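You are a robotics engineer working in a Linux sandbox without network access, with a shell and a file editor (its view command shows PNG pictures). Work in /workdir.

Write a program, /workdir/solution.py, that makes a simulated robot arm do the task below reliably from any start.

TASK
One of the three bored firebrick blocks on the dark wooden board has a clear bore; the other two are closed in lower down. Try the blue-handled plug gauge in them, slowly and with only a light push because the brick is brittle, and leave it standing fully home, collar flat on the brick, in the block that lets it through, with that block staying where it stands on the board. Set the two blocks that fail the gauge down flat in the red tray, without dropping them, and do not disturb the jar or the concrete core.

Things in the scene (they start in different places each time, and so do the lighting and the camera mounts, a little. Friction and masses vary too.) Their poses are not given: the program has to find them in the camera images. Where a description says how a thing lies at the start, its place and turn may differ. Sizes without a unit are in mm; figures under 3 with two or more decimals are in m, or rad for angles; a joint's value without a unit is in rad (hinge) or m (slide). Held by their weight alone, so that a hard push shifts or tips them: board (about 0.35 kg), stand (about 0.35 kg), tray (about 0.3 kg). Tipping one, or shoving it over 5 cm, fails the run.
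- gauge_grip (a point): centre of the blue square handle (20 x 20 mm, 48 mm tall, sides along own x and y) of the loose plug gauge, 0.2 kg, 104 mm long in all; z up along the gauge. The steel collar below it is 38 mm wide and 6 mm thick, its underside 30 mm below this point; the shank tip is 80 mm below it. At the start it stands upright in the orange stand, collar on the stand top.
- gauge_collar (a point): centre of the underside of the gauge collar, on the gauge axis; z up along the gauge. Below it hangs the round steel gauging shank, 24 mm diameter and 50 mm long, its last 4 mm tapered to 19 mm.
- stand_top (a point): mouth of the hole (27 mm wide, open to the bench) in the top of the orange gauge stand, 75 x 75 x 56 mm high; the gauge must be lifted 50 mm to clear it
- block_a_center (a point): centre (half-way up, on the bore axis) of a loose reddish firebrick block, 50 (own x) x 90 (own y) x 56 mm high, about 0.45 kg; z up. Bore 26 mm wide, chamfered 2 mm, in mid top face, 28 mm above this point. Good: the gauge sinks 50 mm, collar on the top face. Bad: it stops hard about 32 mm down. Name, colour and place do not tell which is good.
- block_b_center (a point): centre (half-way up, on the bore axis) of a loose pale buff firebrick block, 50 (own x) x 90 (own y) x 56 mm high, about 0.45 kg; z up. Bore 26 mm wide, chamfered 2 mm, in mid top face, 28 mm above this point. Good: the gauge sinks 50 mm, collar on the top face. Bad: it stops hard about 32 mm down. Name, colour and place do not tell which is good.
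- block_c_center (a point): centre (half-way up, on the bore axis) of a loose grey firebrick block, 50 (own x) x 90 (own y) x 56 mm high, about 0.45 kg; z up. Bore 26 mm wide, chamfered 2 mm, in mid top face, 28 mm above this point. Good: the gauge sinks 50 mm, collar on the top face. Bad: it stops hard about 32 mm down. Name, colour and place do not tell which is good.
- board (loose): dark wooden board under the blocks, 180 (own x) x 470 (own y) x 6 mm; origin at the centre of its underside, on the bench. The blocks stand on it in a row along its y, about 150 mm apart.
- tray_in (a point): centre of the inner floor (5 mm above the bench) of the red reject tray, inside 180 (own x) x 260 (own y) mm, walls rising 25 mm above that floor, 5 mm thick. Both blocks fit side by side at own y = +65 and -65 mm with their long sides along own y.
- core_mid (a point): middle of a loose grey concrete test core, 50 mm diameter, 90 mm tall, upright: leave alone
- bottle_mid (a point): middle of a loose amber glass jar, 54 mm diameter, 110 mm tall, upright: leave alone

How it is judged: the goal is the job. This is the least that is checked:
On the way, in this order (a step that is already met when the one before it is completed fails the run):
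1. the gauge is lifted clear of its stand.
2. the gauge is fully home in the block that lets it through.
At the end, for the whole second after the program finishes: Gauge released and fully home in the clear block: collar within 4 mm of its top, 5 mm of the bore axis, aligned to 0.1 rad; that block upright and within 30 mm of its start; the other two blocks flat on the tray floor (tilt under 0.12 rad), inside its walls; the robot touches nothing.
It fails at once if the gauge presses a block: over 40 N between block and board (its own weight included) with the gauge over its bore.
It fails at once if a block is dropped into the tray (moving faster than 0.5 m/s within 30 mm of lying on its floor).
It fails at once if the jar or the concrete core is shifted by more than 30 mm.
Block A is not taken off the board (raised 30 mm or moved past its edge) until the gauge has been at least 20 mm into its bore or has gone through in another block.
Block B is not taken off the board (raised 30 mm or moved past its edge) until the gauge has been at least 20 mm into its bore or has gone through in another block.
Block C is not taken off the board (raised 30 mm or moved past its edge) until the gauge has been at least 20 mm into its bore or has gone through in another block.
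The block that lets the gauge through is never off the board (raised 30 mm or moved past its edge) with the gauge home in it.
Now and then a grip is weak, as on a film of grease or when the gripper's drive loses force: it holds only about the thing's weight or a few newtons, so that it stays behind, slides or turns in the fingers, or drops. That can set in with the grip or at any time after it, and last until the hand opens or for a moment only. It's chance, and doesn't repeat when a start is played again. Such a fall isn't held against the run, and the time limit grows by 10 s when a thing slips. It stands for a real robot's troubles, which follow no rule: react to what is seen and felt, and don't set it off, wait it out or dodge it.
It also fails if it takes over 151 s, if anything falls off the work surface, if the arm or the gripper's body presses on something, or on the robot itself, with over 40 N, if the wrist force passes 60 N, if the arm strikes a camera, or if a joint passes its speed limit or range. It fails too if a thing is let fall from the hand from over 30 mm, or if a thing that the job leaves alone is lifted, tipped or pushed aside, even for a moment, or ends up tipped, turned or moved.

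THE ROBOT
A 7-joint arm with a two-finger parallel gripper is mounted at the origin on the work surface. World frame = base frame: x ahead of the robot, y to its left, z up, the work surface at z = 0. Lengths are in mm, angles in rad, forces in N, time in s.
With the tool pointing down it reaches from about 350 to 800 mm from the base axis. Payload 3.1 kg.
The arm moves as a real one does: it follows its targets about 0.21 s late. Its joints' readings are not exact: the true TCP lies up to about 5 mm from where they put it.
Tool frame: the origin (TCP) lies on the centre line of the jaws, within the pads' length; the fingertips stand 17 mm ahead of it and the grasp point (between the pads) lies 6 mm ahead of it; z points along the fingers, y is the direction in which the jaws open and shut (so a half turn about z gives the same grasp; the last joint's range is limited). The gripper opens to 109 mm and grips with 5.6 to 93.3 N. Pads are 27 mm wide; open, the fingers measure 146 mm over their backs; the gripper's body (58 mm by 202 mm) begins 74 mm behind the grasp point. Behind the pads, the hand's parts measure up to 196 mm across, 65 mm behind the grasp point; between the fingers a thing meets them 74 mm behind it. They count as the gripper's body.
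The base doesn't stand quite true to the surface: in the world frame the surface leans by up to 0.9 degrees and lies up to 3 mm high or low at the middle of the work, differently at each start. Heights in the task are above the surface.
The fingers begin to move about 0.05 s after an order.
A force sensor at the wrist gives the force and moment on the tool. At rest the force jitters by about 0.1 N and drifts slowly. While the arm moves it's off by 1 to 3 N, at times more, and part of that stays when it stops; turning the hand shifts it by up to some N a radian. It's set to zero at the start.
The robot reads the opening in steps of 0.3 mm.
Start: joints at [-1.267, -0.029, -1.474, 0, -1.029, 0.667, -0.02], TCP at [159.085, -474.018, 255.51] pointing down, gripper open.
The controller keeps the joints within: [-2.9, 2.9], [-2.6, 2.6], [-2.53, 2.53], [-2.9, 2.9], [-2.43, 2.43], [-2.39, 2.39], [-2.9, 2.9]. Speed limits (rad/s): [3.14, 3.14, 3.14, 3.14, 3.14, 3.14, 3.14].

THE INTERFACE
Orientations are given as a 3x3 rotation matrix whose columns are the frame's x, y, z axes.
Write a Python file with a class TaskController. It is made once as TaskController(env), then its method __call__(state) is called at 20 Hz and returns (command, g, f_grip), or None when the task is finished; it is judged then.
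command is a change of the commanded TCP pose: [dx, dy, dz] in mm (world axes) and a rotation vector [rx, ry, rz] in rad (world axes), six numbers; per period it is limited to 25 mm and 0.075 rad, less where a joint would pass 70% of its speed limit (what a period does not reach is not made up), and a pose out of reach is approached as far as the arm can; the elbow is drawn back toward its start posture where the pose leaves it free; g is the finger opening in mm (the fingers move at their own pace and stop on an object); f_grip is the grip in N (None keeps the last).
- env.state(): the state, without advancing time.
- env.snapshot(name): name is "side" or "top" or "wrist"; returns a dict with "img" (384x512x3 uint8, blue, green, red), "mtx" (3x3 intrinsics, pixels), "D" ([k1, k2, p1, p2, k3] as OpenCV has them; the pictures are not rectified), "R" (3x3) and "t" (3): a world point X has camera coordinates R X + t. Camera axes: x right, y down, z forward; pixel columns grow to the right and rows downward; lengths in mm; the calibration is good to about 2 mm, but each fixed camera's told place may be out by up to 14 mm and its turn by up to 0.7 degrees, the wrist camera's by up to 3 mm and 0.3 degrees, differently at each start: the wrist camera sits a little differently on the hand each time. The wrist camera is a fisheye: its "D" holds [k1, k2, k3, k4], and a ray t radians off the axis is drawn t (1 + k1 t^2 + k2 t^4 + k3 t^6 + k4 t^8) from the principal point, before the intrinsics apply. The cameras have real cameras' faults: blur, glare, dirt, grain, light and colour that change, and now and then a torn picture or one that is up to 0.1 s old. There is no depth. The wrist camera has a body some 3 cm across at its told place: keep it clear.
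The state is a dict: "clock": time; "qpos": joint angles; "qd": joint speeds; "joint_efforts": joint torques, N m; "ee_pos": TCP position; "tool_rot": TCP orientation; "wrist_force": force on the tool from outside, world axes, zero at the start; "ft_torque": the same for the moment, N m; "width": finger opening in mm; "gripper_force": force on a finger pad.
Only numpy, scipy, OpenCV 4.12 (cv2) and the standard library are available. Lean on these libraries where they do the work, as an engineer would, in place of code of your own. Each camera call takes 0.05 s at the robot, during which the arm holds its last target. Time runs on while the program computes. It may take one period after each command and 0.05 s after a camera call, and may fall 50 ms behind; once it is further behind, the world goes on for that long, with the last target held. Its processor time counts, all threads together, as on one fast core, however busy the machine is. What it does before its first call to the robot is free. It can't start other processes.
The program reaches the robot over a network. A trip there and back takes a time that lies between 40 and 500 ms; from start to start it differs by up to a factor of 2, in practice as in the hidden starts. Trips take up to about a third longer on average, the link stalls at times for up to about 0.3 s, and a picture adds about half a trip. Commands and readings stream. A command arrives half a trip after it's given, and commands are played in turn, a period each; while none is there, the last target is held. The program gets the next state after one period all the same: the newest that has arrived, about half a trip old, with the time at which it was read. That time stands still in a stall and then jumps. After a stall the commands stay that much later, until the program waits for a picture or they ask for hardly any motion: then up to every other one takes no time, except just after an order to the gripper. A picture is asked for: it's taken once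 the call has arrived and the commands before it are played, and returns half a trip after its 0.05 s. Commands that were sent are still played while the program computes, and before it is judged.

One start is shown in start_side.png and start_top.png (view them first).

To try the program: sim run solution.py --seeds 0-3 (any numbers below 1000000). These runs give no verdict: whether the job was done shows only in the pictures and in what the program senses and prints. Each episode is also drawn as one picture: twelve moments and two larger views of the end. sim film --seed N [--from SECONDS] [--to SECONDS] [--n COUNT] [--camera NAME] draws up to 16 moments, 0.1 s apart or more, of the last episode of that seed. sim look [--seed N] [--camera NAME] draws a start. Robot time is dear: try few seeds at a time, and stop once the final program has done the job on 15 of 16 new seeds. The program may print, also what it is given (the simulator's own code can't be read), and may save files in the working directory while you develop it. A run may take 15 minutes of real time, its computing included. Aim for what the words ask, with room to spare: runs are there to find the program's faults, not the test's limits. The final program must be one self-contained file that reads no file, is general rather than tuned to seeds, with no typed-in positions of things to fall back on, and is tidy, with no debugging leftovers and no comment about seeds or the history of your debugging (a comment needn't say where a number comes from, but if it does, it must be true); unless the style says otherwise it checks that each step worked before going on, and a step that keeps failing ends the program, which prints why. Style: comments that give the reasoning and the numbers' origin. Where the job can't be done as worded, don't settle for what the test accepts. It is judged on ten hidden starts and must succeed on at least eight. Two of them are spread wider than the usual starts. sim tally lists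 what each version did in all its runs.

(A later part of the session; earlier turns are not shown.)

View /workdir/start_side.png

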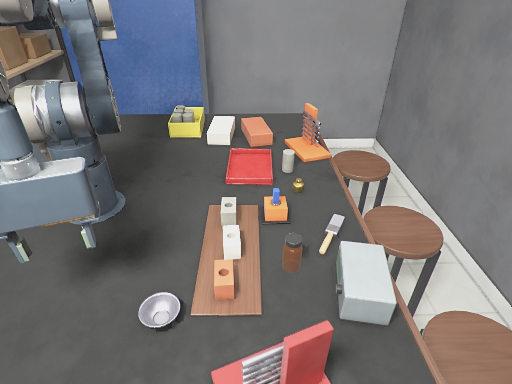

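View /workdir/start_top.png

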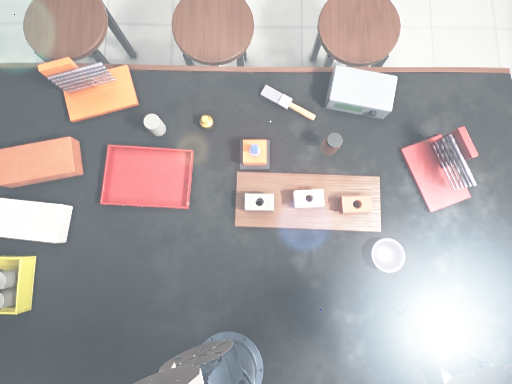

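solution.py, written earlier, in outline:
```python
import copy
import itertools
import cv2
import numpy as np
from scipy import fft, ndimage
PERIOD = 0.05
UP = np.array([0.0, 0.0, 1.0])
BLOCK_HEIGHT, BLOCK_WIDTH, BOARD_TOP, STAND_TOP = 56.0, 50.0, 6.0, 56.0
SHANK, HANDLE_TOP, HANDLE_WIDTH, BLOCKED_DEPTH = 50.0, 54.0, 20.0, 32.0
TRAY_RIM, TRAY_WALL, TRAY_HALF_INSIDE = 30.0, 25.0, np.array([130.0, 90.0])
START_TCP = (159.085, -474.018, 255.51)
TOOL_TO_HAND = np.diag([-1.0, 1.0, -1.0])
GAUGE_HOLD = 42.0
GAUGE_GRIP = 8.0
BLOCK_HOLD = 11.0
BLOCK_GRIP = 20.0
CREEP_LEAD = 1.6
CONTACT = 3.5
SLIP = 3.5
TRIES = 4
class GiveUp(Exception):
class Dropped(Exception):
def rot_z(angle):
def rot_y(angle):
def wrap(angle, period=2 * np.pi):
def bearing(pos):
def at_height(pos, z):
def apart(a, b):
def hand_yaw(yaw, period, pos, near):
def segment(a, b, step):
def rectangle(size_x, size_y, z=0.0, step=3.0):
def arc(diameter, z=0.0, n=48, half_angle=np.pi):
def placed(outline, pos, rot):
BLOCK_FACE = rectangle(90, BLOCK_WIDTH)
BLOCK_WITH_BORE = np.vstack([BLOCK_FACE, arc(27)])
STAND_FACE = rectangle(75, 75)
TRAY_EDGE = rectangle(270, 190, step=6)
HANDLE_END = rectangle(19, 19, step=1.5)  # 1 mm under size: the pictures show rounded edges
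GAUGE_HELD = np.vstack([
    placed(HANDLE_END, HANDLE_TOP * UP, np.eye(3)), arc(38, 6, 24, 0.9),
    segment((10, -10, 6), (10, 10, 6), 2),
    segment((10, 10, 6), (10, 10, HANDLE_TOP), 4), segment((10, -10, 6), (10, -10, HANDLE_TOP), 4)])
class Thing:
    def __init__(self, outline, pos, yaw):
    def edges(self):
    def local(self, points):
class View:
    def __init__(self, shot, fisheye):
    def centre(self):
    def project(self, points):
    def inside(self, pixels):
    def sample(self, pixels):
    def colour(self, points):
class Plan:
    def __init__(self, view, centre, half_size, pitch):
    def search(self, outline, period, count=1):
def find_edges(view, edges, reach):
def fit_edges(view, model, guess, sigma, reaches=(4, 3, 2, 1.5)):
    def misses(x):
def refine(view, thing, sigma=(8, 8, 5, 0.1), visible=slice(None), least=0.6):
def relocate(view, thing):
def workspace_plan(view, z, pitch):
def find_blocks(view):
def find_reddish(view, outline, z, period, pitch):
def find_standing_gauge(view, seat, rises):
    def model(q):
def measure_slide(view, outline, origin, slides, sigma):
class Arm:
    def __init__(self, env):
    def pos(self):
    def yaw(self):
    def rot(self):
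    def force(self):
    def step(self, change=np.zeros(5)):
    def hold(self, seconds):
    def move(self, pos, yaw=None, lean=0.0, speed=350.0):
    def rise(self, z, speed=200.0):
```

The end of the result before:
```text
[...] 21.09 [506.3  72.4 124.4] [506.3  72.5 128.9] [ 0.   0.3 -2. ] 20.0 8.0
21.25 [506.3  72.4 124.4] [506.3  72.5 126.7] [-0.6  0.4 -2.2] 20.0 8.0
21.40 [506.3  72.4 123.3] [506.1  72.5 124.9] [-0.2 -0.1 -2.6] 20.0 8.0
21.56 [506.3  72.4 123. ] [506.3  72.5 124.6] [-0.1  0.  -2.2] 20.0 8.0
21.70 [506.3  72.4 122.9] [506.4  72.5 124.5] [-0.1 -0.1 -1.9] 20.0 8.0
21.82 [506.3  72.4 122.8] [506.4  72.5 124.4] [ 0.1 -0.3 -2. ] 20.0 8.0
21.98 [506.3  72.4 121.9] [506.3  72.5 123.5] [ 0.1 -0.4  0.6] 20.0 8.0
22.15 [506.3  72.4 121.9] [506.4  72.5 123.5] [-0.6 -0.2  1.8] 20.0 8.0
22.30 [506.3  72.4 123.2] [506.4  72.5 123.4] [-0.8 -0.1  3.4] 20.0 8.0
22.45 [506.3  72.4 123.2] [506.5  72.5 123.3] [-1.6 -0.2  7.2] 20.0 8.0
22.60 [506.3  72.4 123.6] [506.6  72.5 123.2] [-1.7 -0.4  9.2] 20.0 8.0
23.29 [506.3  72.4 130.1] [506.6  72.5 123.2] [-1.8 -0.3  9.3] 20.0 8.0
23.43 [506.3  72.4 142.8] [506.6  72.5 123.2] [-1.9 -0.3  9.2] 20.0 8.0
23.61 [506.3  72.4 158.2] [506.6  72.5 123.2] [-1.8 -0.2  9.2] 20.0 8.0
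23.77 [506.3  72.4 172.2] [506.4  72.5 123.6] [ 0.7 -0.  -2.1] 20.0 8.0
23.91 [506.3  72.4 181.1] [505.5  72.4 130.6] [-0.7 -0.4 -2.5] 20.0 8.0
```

```bash
cd /workdir; cat > sh.py <<'E'
import pickle,sys,numpy as np,cv2
l,sh=pickle.load(open(sys.argv[1],'rb'))
idx=[int(a) for a in sys.argv[3:]] or range(len(sh))
mode=sys.argv[2]
I=[]
for i in idx:
    n,d,st=sh[i]; im=d['img']
    im={'f':lambda:im[:270].copy(),'z':lambda:cv2.resize(im[110:260,205:365],None,fx=3,fy=3,interpolation=cv2.INTER_CUBIC),'m':lambda:cv2.resize(im[:260,130:440],None,fx=3,fy=3,interpolation=cv2.INTER_CUBIC)}[mode]()
    cv2.putText(im,'%d %.1f'%(i,st['clock']),(3,14),0,.5,(0,255,0)); I.append(im)
w=2 if mode=='m' else 4
while len(I)%w: I.append(I[0]*0)
cv2.imwrite('m.png',np.vstack([np.hstack(I[i:i+w]) for i in range(0,len(I),w)]))
E
python3 sh.py d/run_17992185062.pkl m 3 4 15 16; cp m.png m2.png; python3 sh.py d/run_17992185062.pkl f
```

View /workdir/m.png

View /workdir/m2.png

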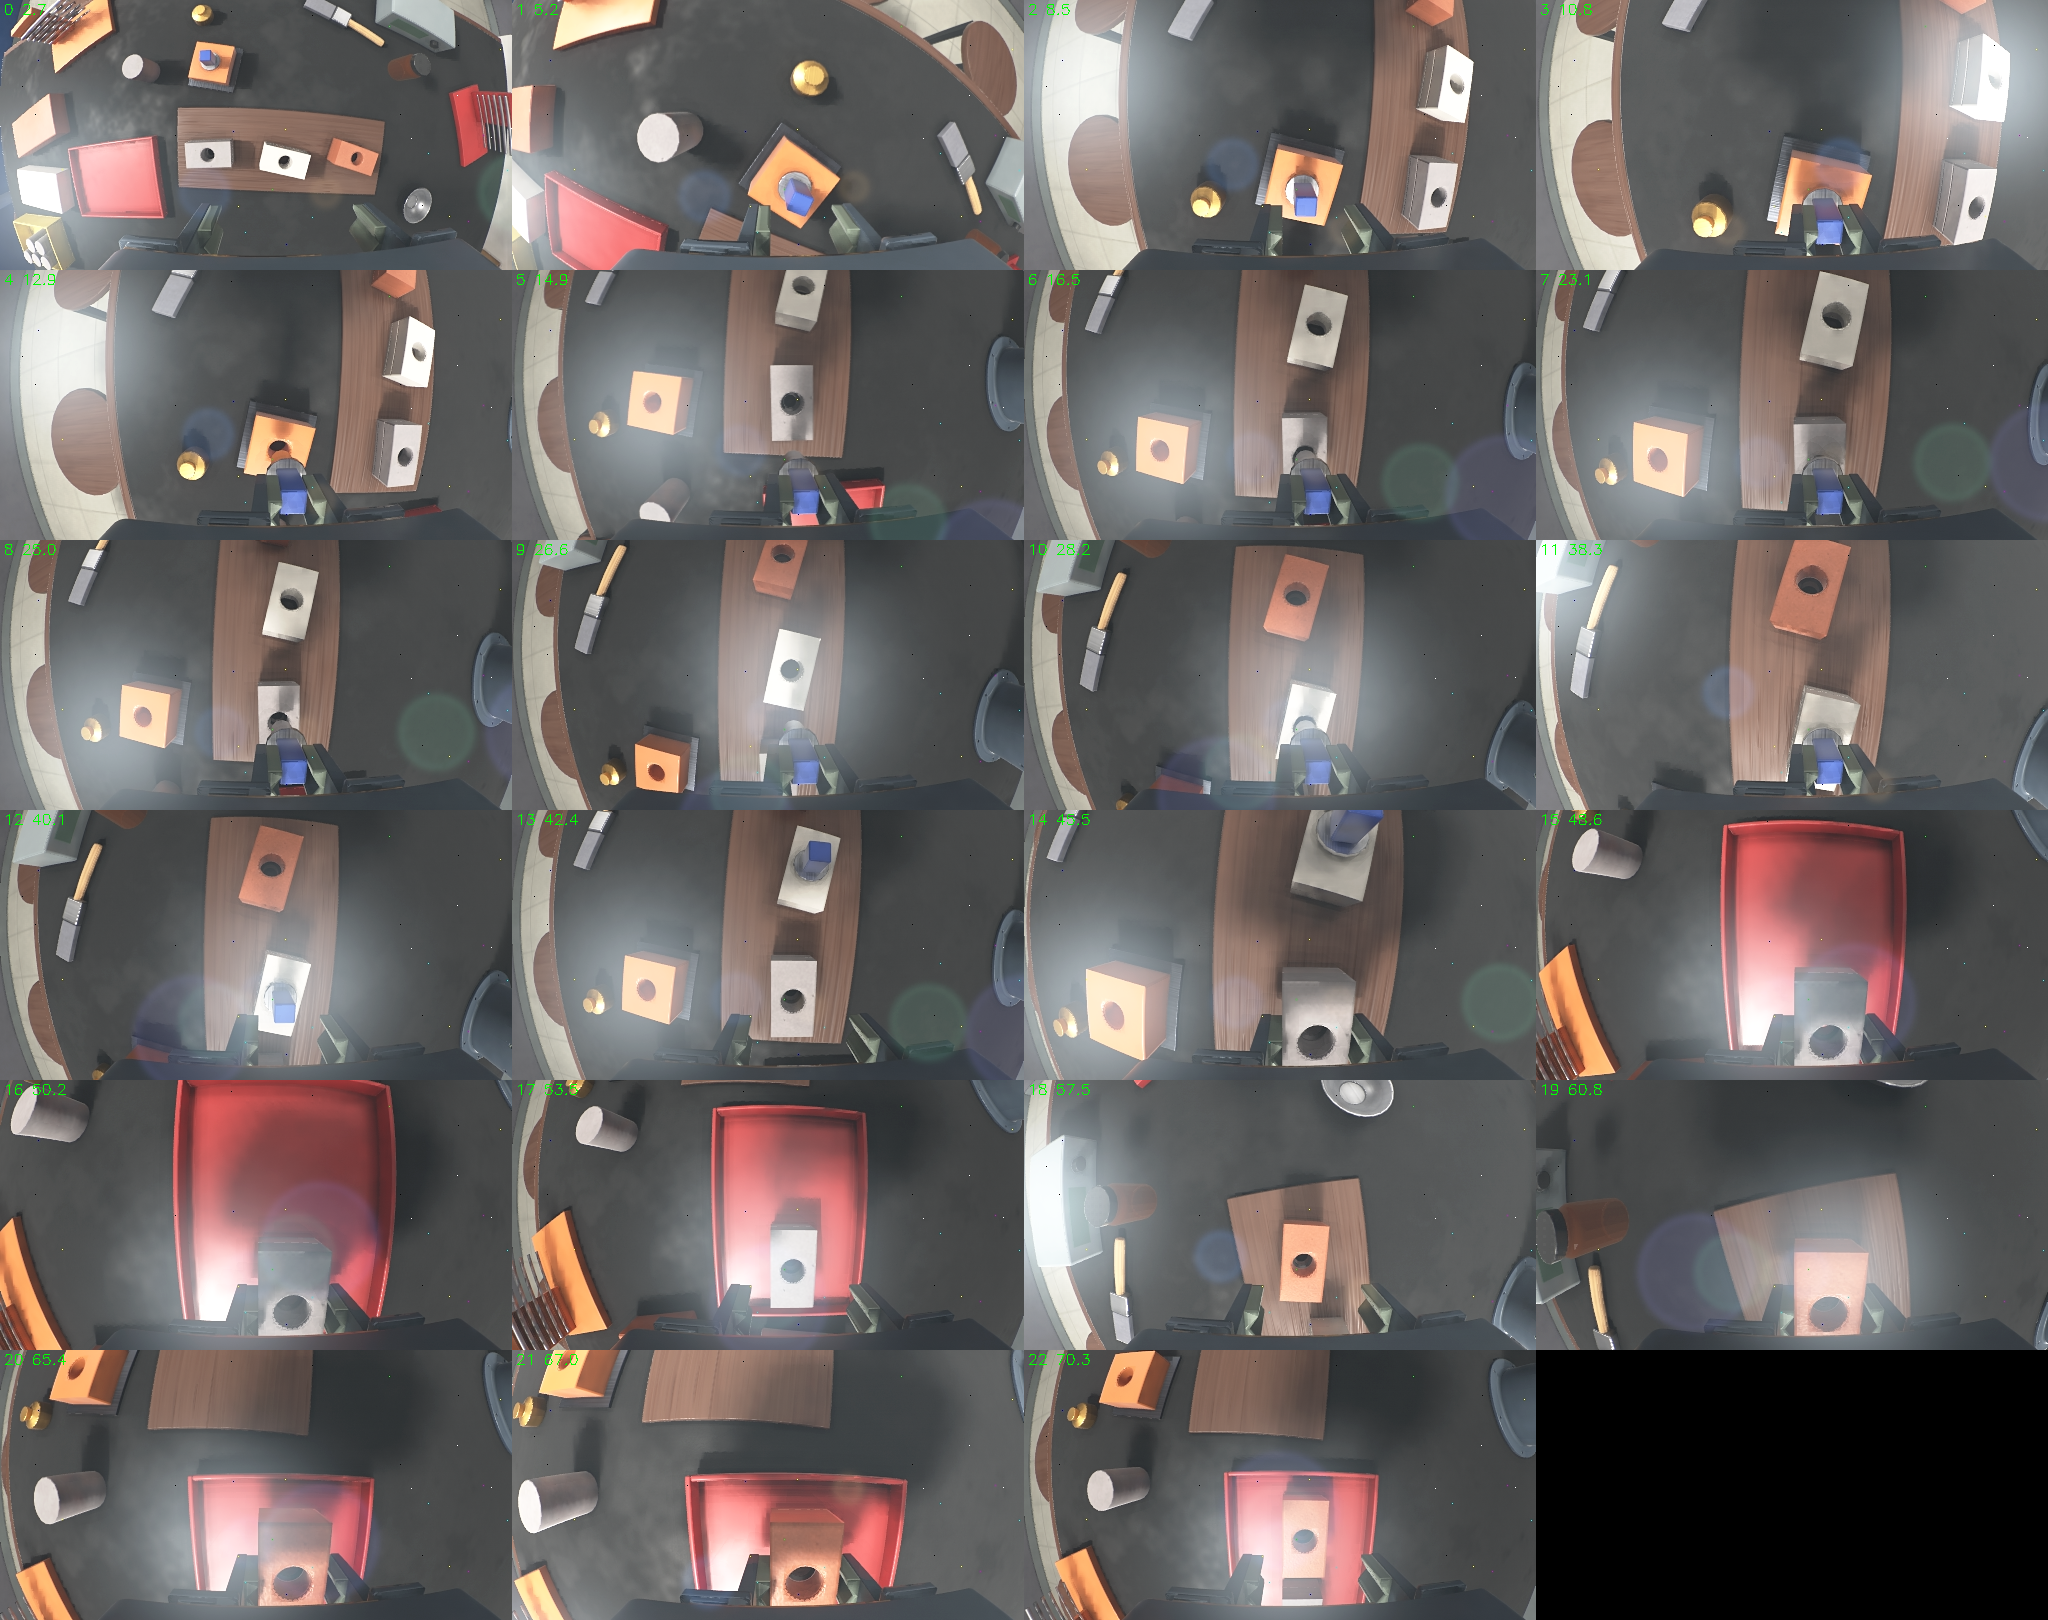

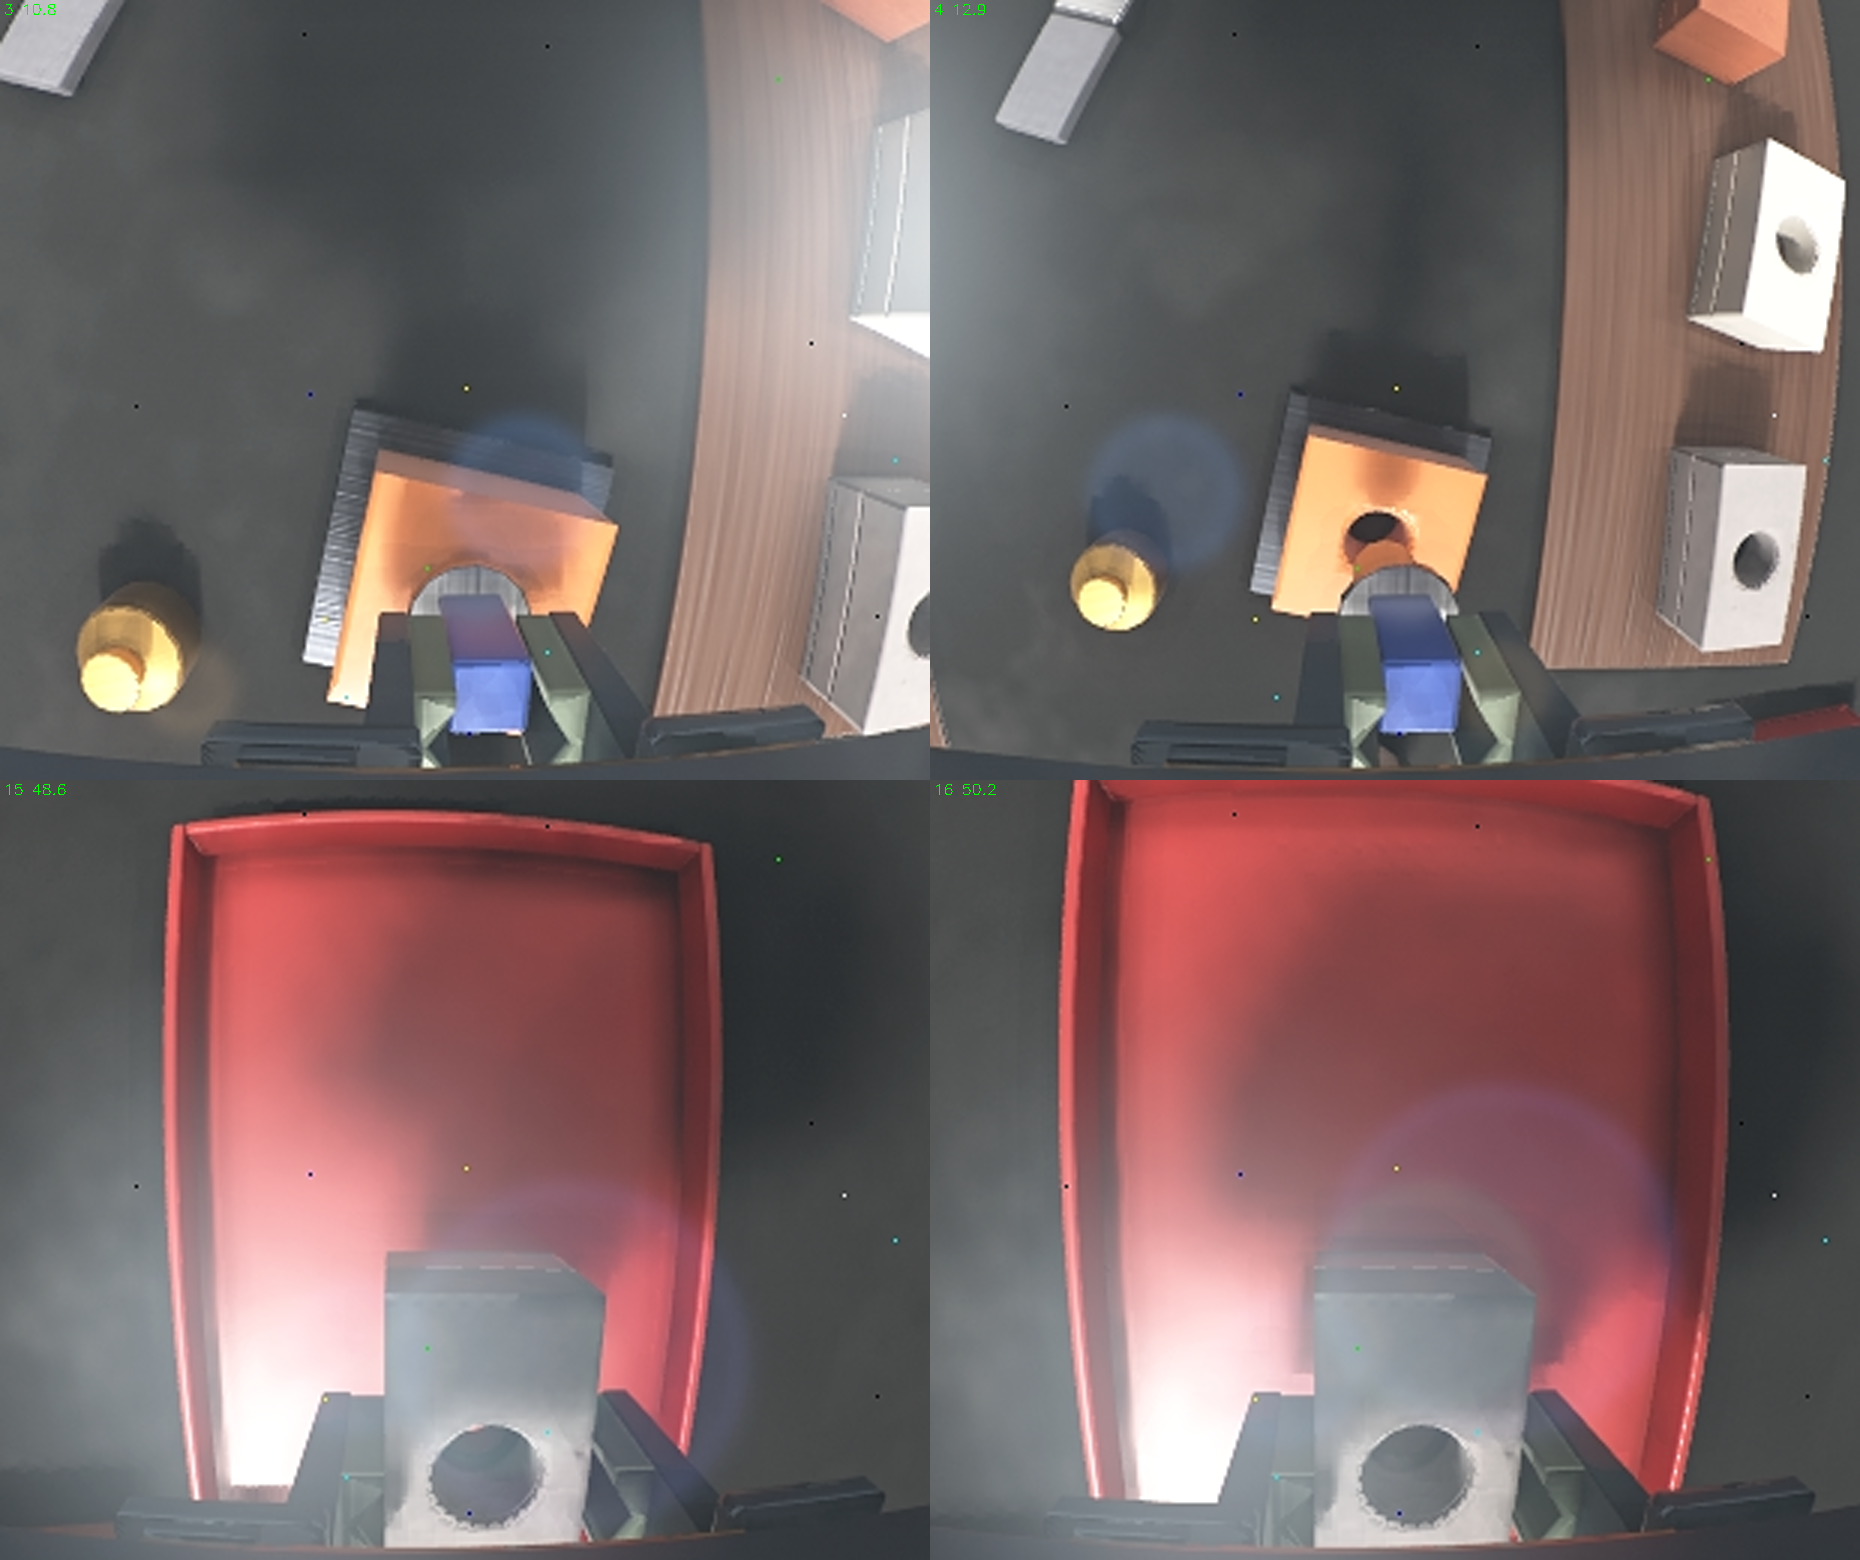

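```bash
cd /workdir; cat > t3.py <<'E'
from solution import *
import pickle,sys
np.set_printoptions(precision=2,suppress=True)
l,sh=pickle.load(open(sys.argv[1],'rb'))
M=[]
for n,d,st in sh:
    v=View(d,True);rot=st['tool_rot']@TOOL_TO_HAND
    M.append(np.column_stack([v.rot @ rot, v.t + v.rot @ st['ee_pos']])); print(M[-1][:,3],M[-1][1,:3]*100)
m=np.median(M,axis=0)
g=None
for i in range(3,12):
    v=View(sh[i][1],True); v.rot,v.t=m[:,:3],m[:,3]-m[:,:3]@[.7,.4,0]
    r=[fit_edges(v, lambda q: placed(GAUGE_HELD, q, np.eye(3)),(x0, 0, -42.9), (1, 1, 0.02), (3, 2, 1.5)) for x0 in (0,1)]
    if g is None:g=r[0][0]
    print(i,r,[(np.round(f[0][2]-g[2],1).item(),round(f[1],2)) for f in [fit_edges(v, lambda q: placed(GAUGE_HELD, q[:3], rot_y(q[3])),[*(g + s * UP), 0.0], (0.03, 0.5, 2, 0.001), (2, 2, 1.5)) for s in (-6,-3,0,3)]])
E
python3 t3.py d/run_17992185062.pkl
```

```text
[ 23.17  34.96 175.07] [-96.17   0.21  27.41]
[ 23.69  35.47 175.36] [-96.19   0.15  27.36]
[ 24.09  35.6  175.45] [-96.17  -0.2   27.4 ]
[ 23.78  35.64 175.39] [-96.18   0.03  27.39]
[ 23.76  35.82 174.75] [-96.18   0.04  27.39]
[ 25.16  35.49 176.42] [-96.16  -0.06  27.43]
[ 23.87  35.27 175.64] [-96.18   0.09  27.36]
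[ 23.77  35.64 175.39] [-96.18   0.03  27.39]
[ 23.52  35.84 174.8 ] [-96.18   0.05  27.38]
[ 23.99  34.99 175.33] [-96.18   0.16  27.39]
[ 23.9   35.18 175.6 ] [-96.18   0.05  27.39]
[ 23.78  35.64 175.39] [-96.18   0.03  27.39]
[ 23.43  35.82 174.54] [-96.17   0.08  27.41]
[ 23.53  36.35 175.63] [-96.18   0.01  27.39]
[ 23.71  35.75 175.  ] [-96.18   0.03  27.39]
[ 23.76  36.57 175.5 ] [-96.18   0.05  27.36]
[ 23.97  35.27 175.96] [-96.16   0.02  27.43]
[ 23.3   36.41 174.07] [-96.2    0.02  27.29]
[ 23.53  34.98 175.2 ] [-96.18  -0.    27.39]
[ 23.53  35.69 175.01] [-96.17   0.05  27.4 ]
[ 23.29  36.89 175.35] [-96.19   0.18  27.35]
[ 24.15  35.27 175.94] [-96.16   0.01  27.43]
[ 23.37  36.15 174.39] [-96.19   0.11  27.34]
3 [(array([  0.39,   0.28, -42.9 ]), 0.5427903532981873), (array([  0.67,   0.42, -42.9 ]), 0.5002661943435669)] [(-1.9, 0.48), (-1.6, 0.5), (-1.3, 0.53), (-0.5, 0.54)]
4 [(array([  1.14,  -0.29, -42.9 ]), 0.5323035717010498), (array([  1.21,  -0.27, -42.9 ]), 0.5499542355537415)] [(-3.3, 0.58), (-3.0, 0.64), (-2.3, 0.56), (-1.9, 0.54)]
5 [(array([  0.7 ,   0.54, -42.9 ]), 0.46885791420936584), (array([  0.85,   0.52, -42.9 ]), 0.48669081926345825)] [(-3.3, 0.39), (-1.7, 0.52), (-1.2, 0.52), (0.7, 0.37)]
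6 [(array([  1.17,  -0.31, -42.9 ]), 0.48778754472732544), (array([  1.24,  -0.42, -42.9 ]), 0.512061595916748)] [(-3.2, 0.63), (-2.9, 0.61), (-2.3, 0.56), (-0.2, 0.41)]
7 [(array([  1.11,   0.19, -42.9 ]), 0.4320894777774811), (array([  1.37,  -0.26, -42.9 ]), 0.40480878949165344)] [(-3.1, 0.58), (-2.5, 0.58), (-2.1, 0.52), (0.9, 0.34)]
8 [(array([  1.29,  -0.44, -42.9 ]), 0.5304619073867798), (array([  1.39,  -0.39, -42.9 ]), 0.514413595199585)] [(-3.2, 0.62), (-2.9, 0.6), (-2.5, 0.59), (-0.8, 0.49)]
9 [(array([  1.16,   0.39, -42.9 ]), 0.4575498700141907), (array([  1.22,   0.35, -42.9 ]), 0.4735660254955292)] [(-3.0, 0.58), (-2.6, 0.56), (-2.3, 0.5), (-1.8, 0.47)]
10 [(array([  1.21,   0.38, -42.9 ]), 0.539197564125061), (array([  1.3 ,   0.36, -42.9 ]), 0.5252370834350586)] [(-2.9, 0.66), (-2.6, 0.67), (-2.3, 0.64), (-2.1, 0.57)]
11 [(array([  0.93,   0.47, -42.9 ]), 0.5979731678962708), (array([  0.99,   0.48, -42.9 ]), 0.5977106094360352)] [(-2.1, 0.61), (-1.9, 0.61), (-1.7, 0.6), (-1.3, 0.61)]
```

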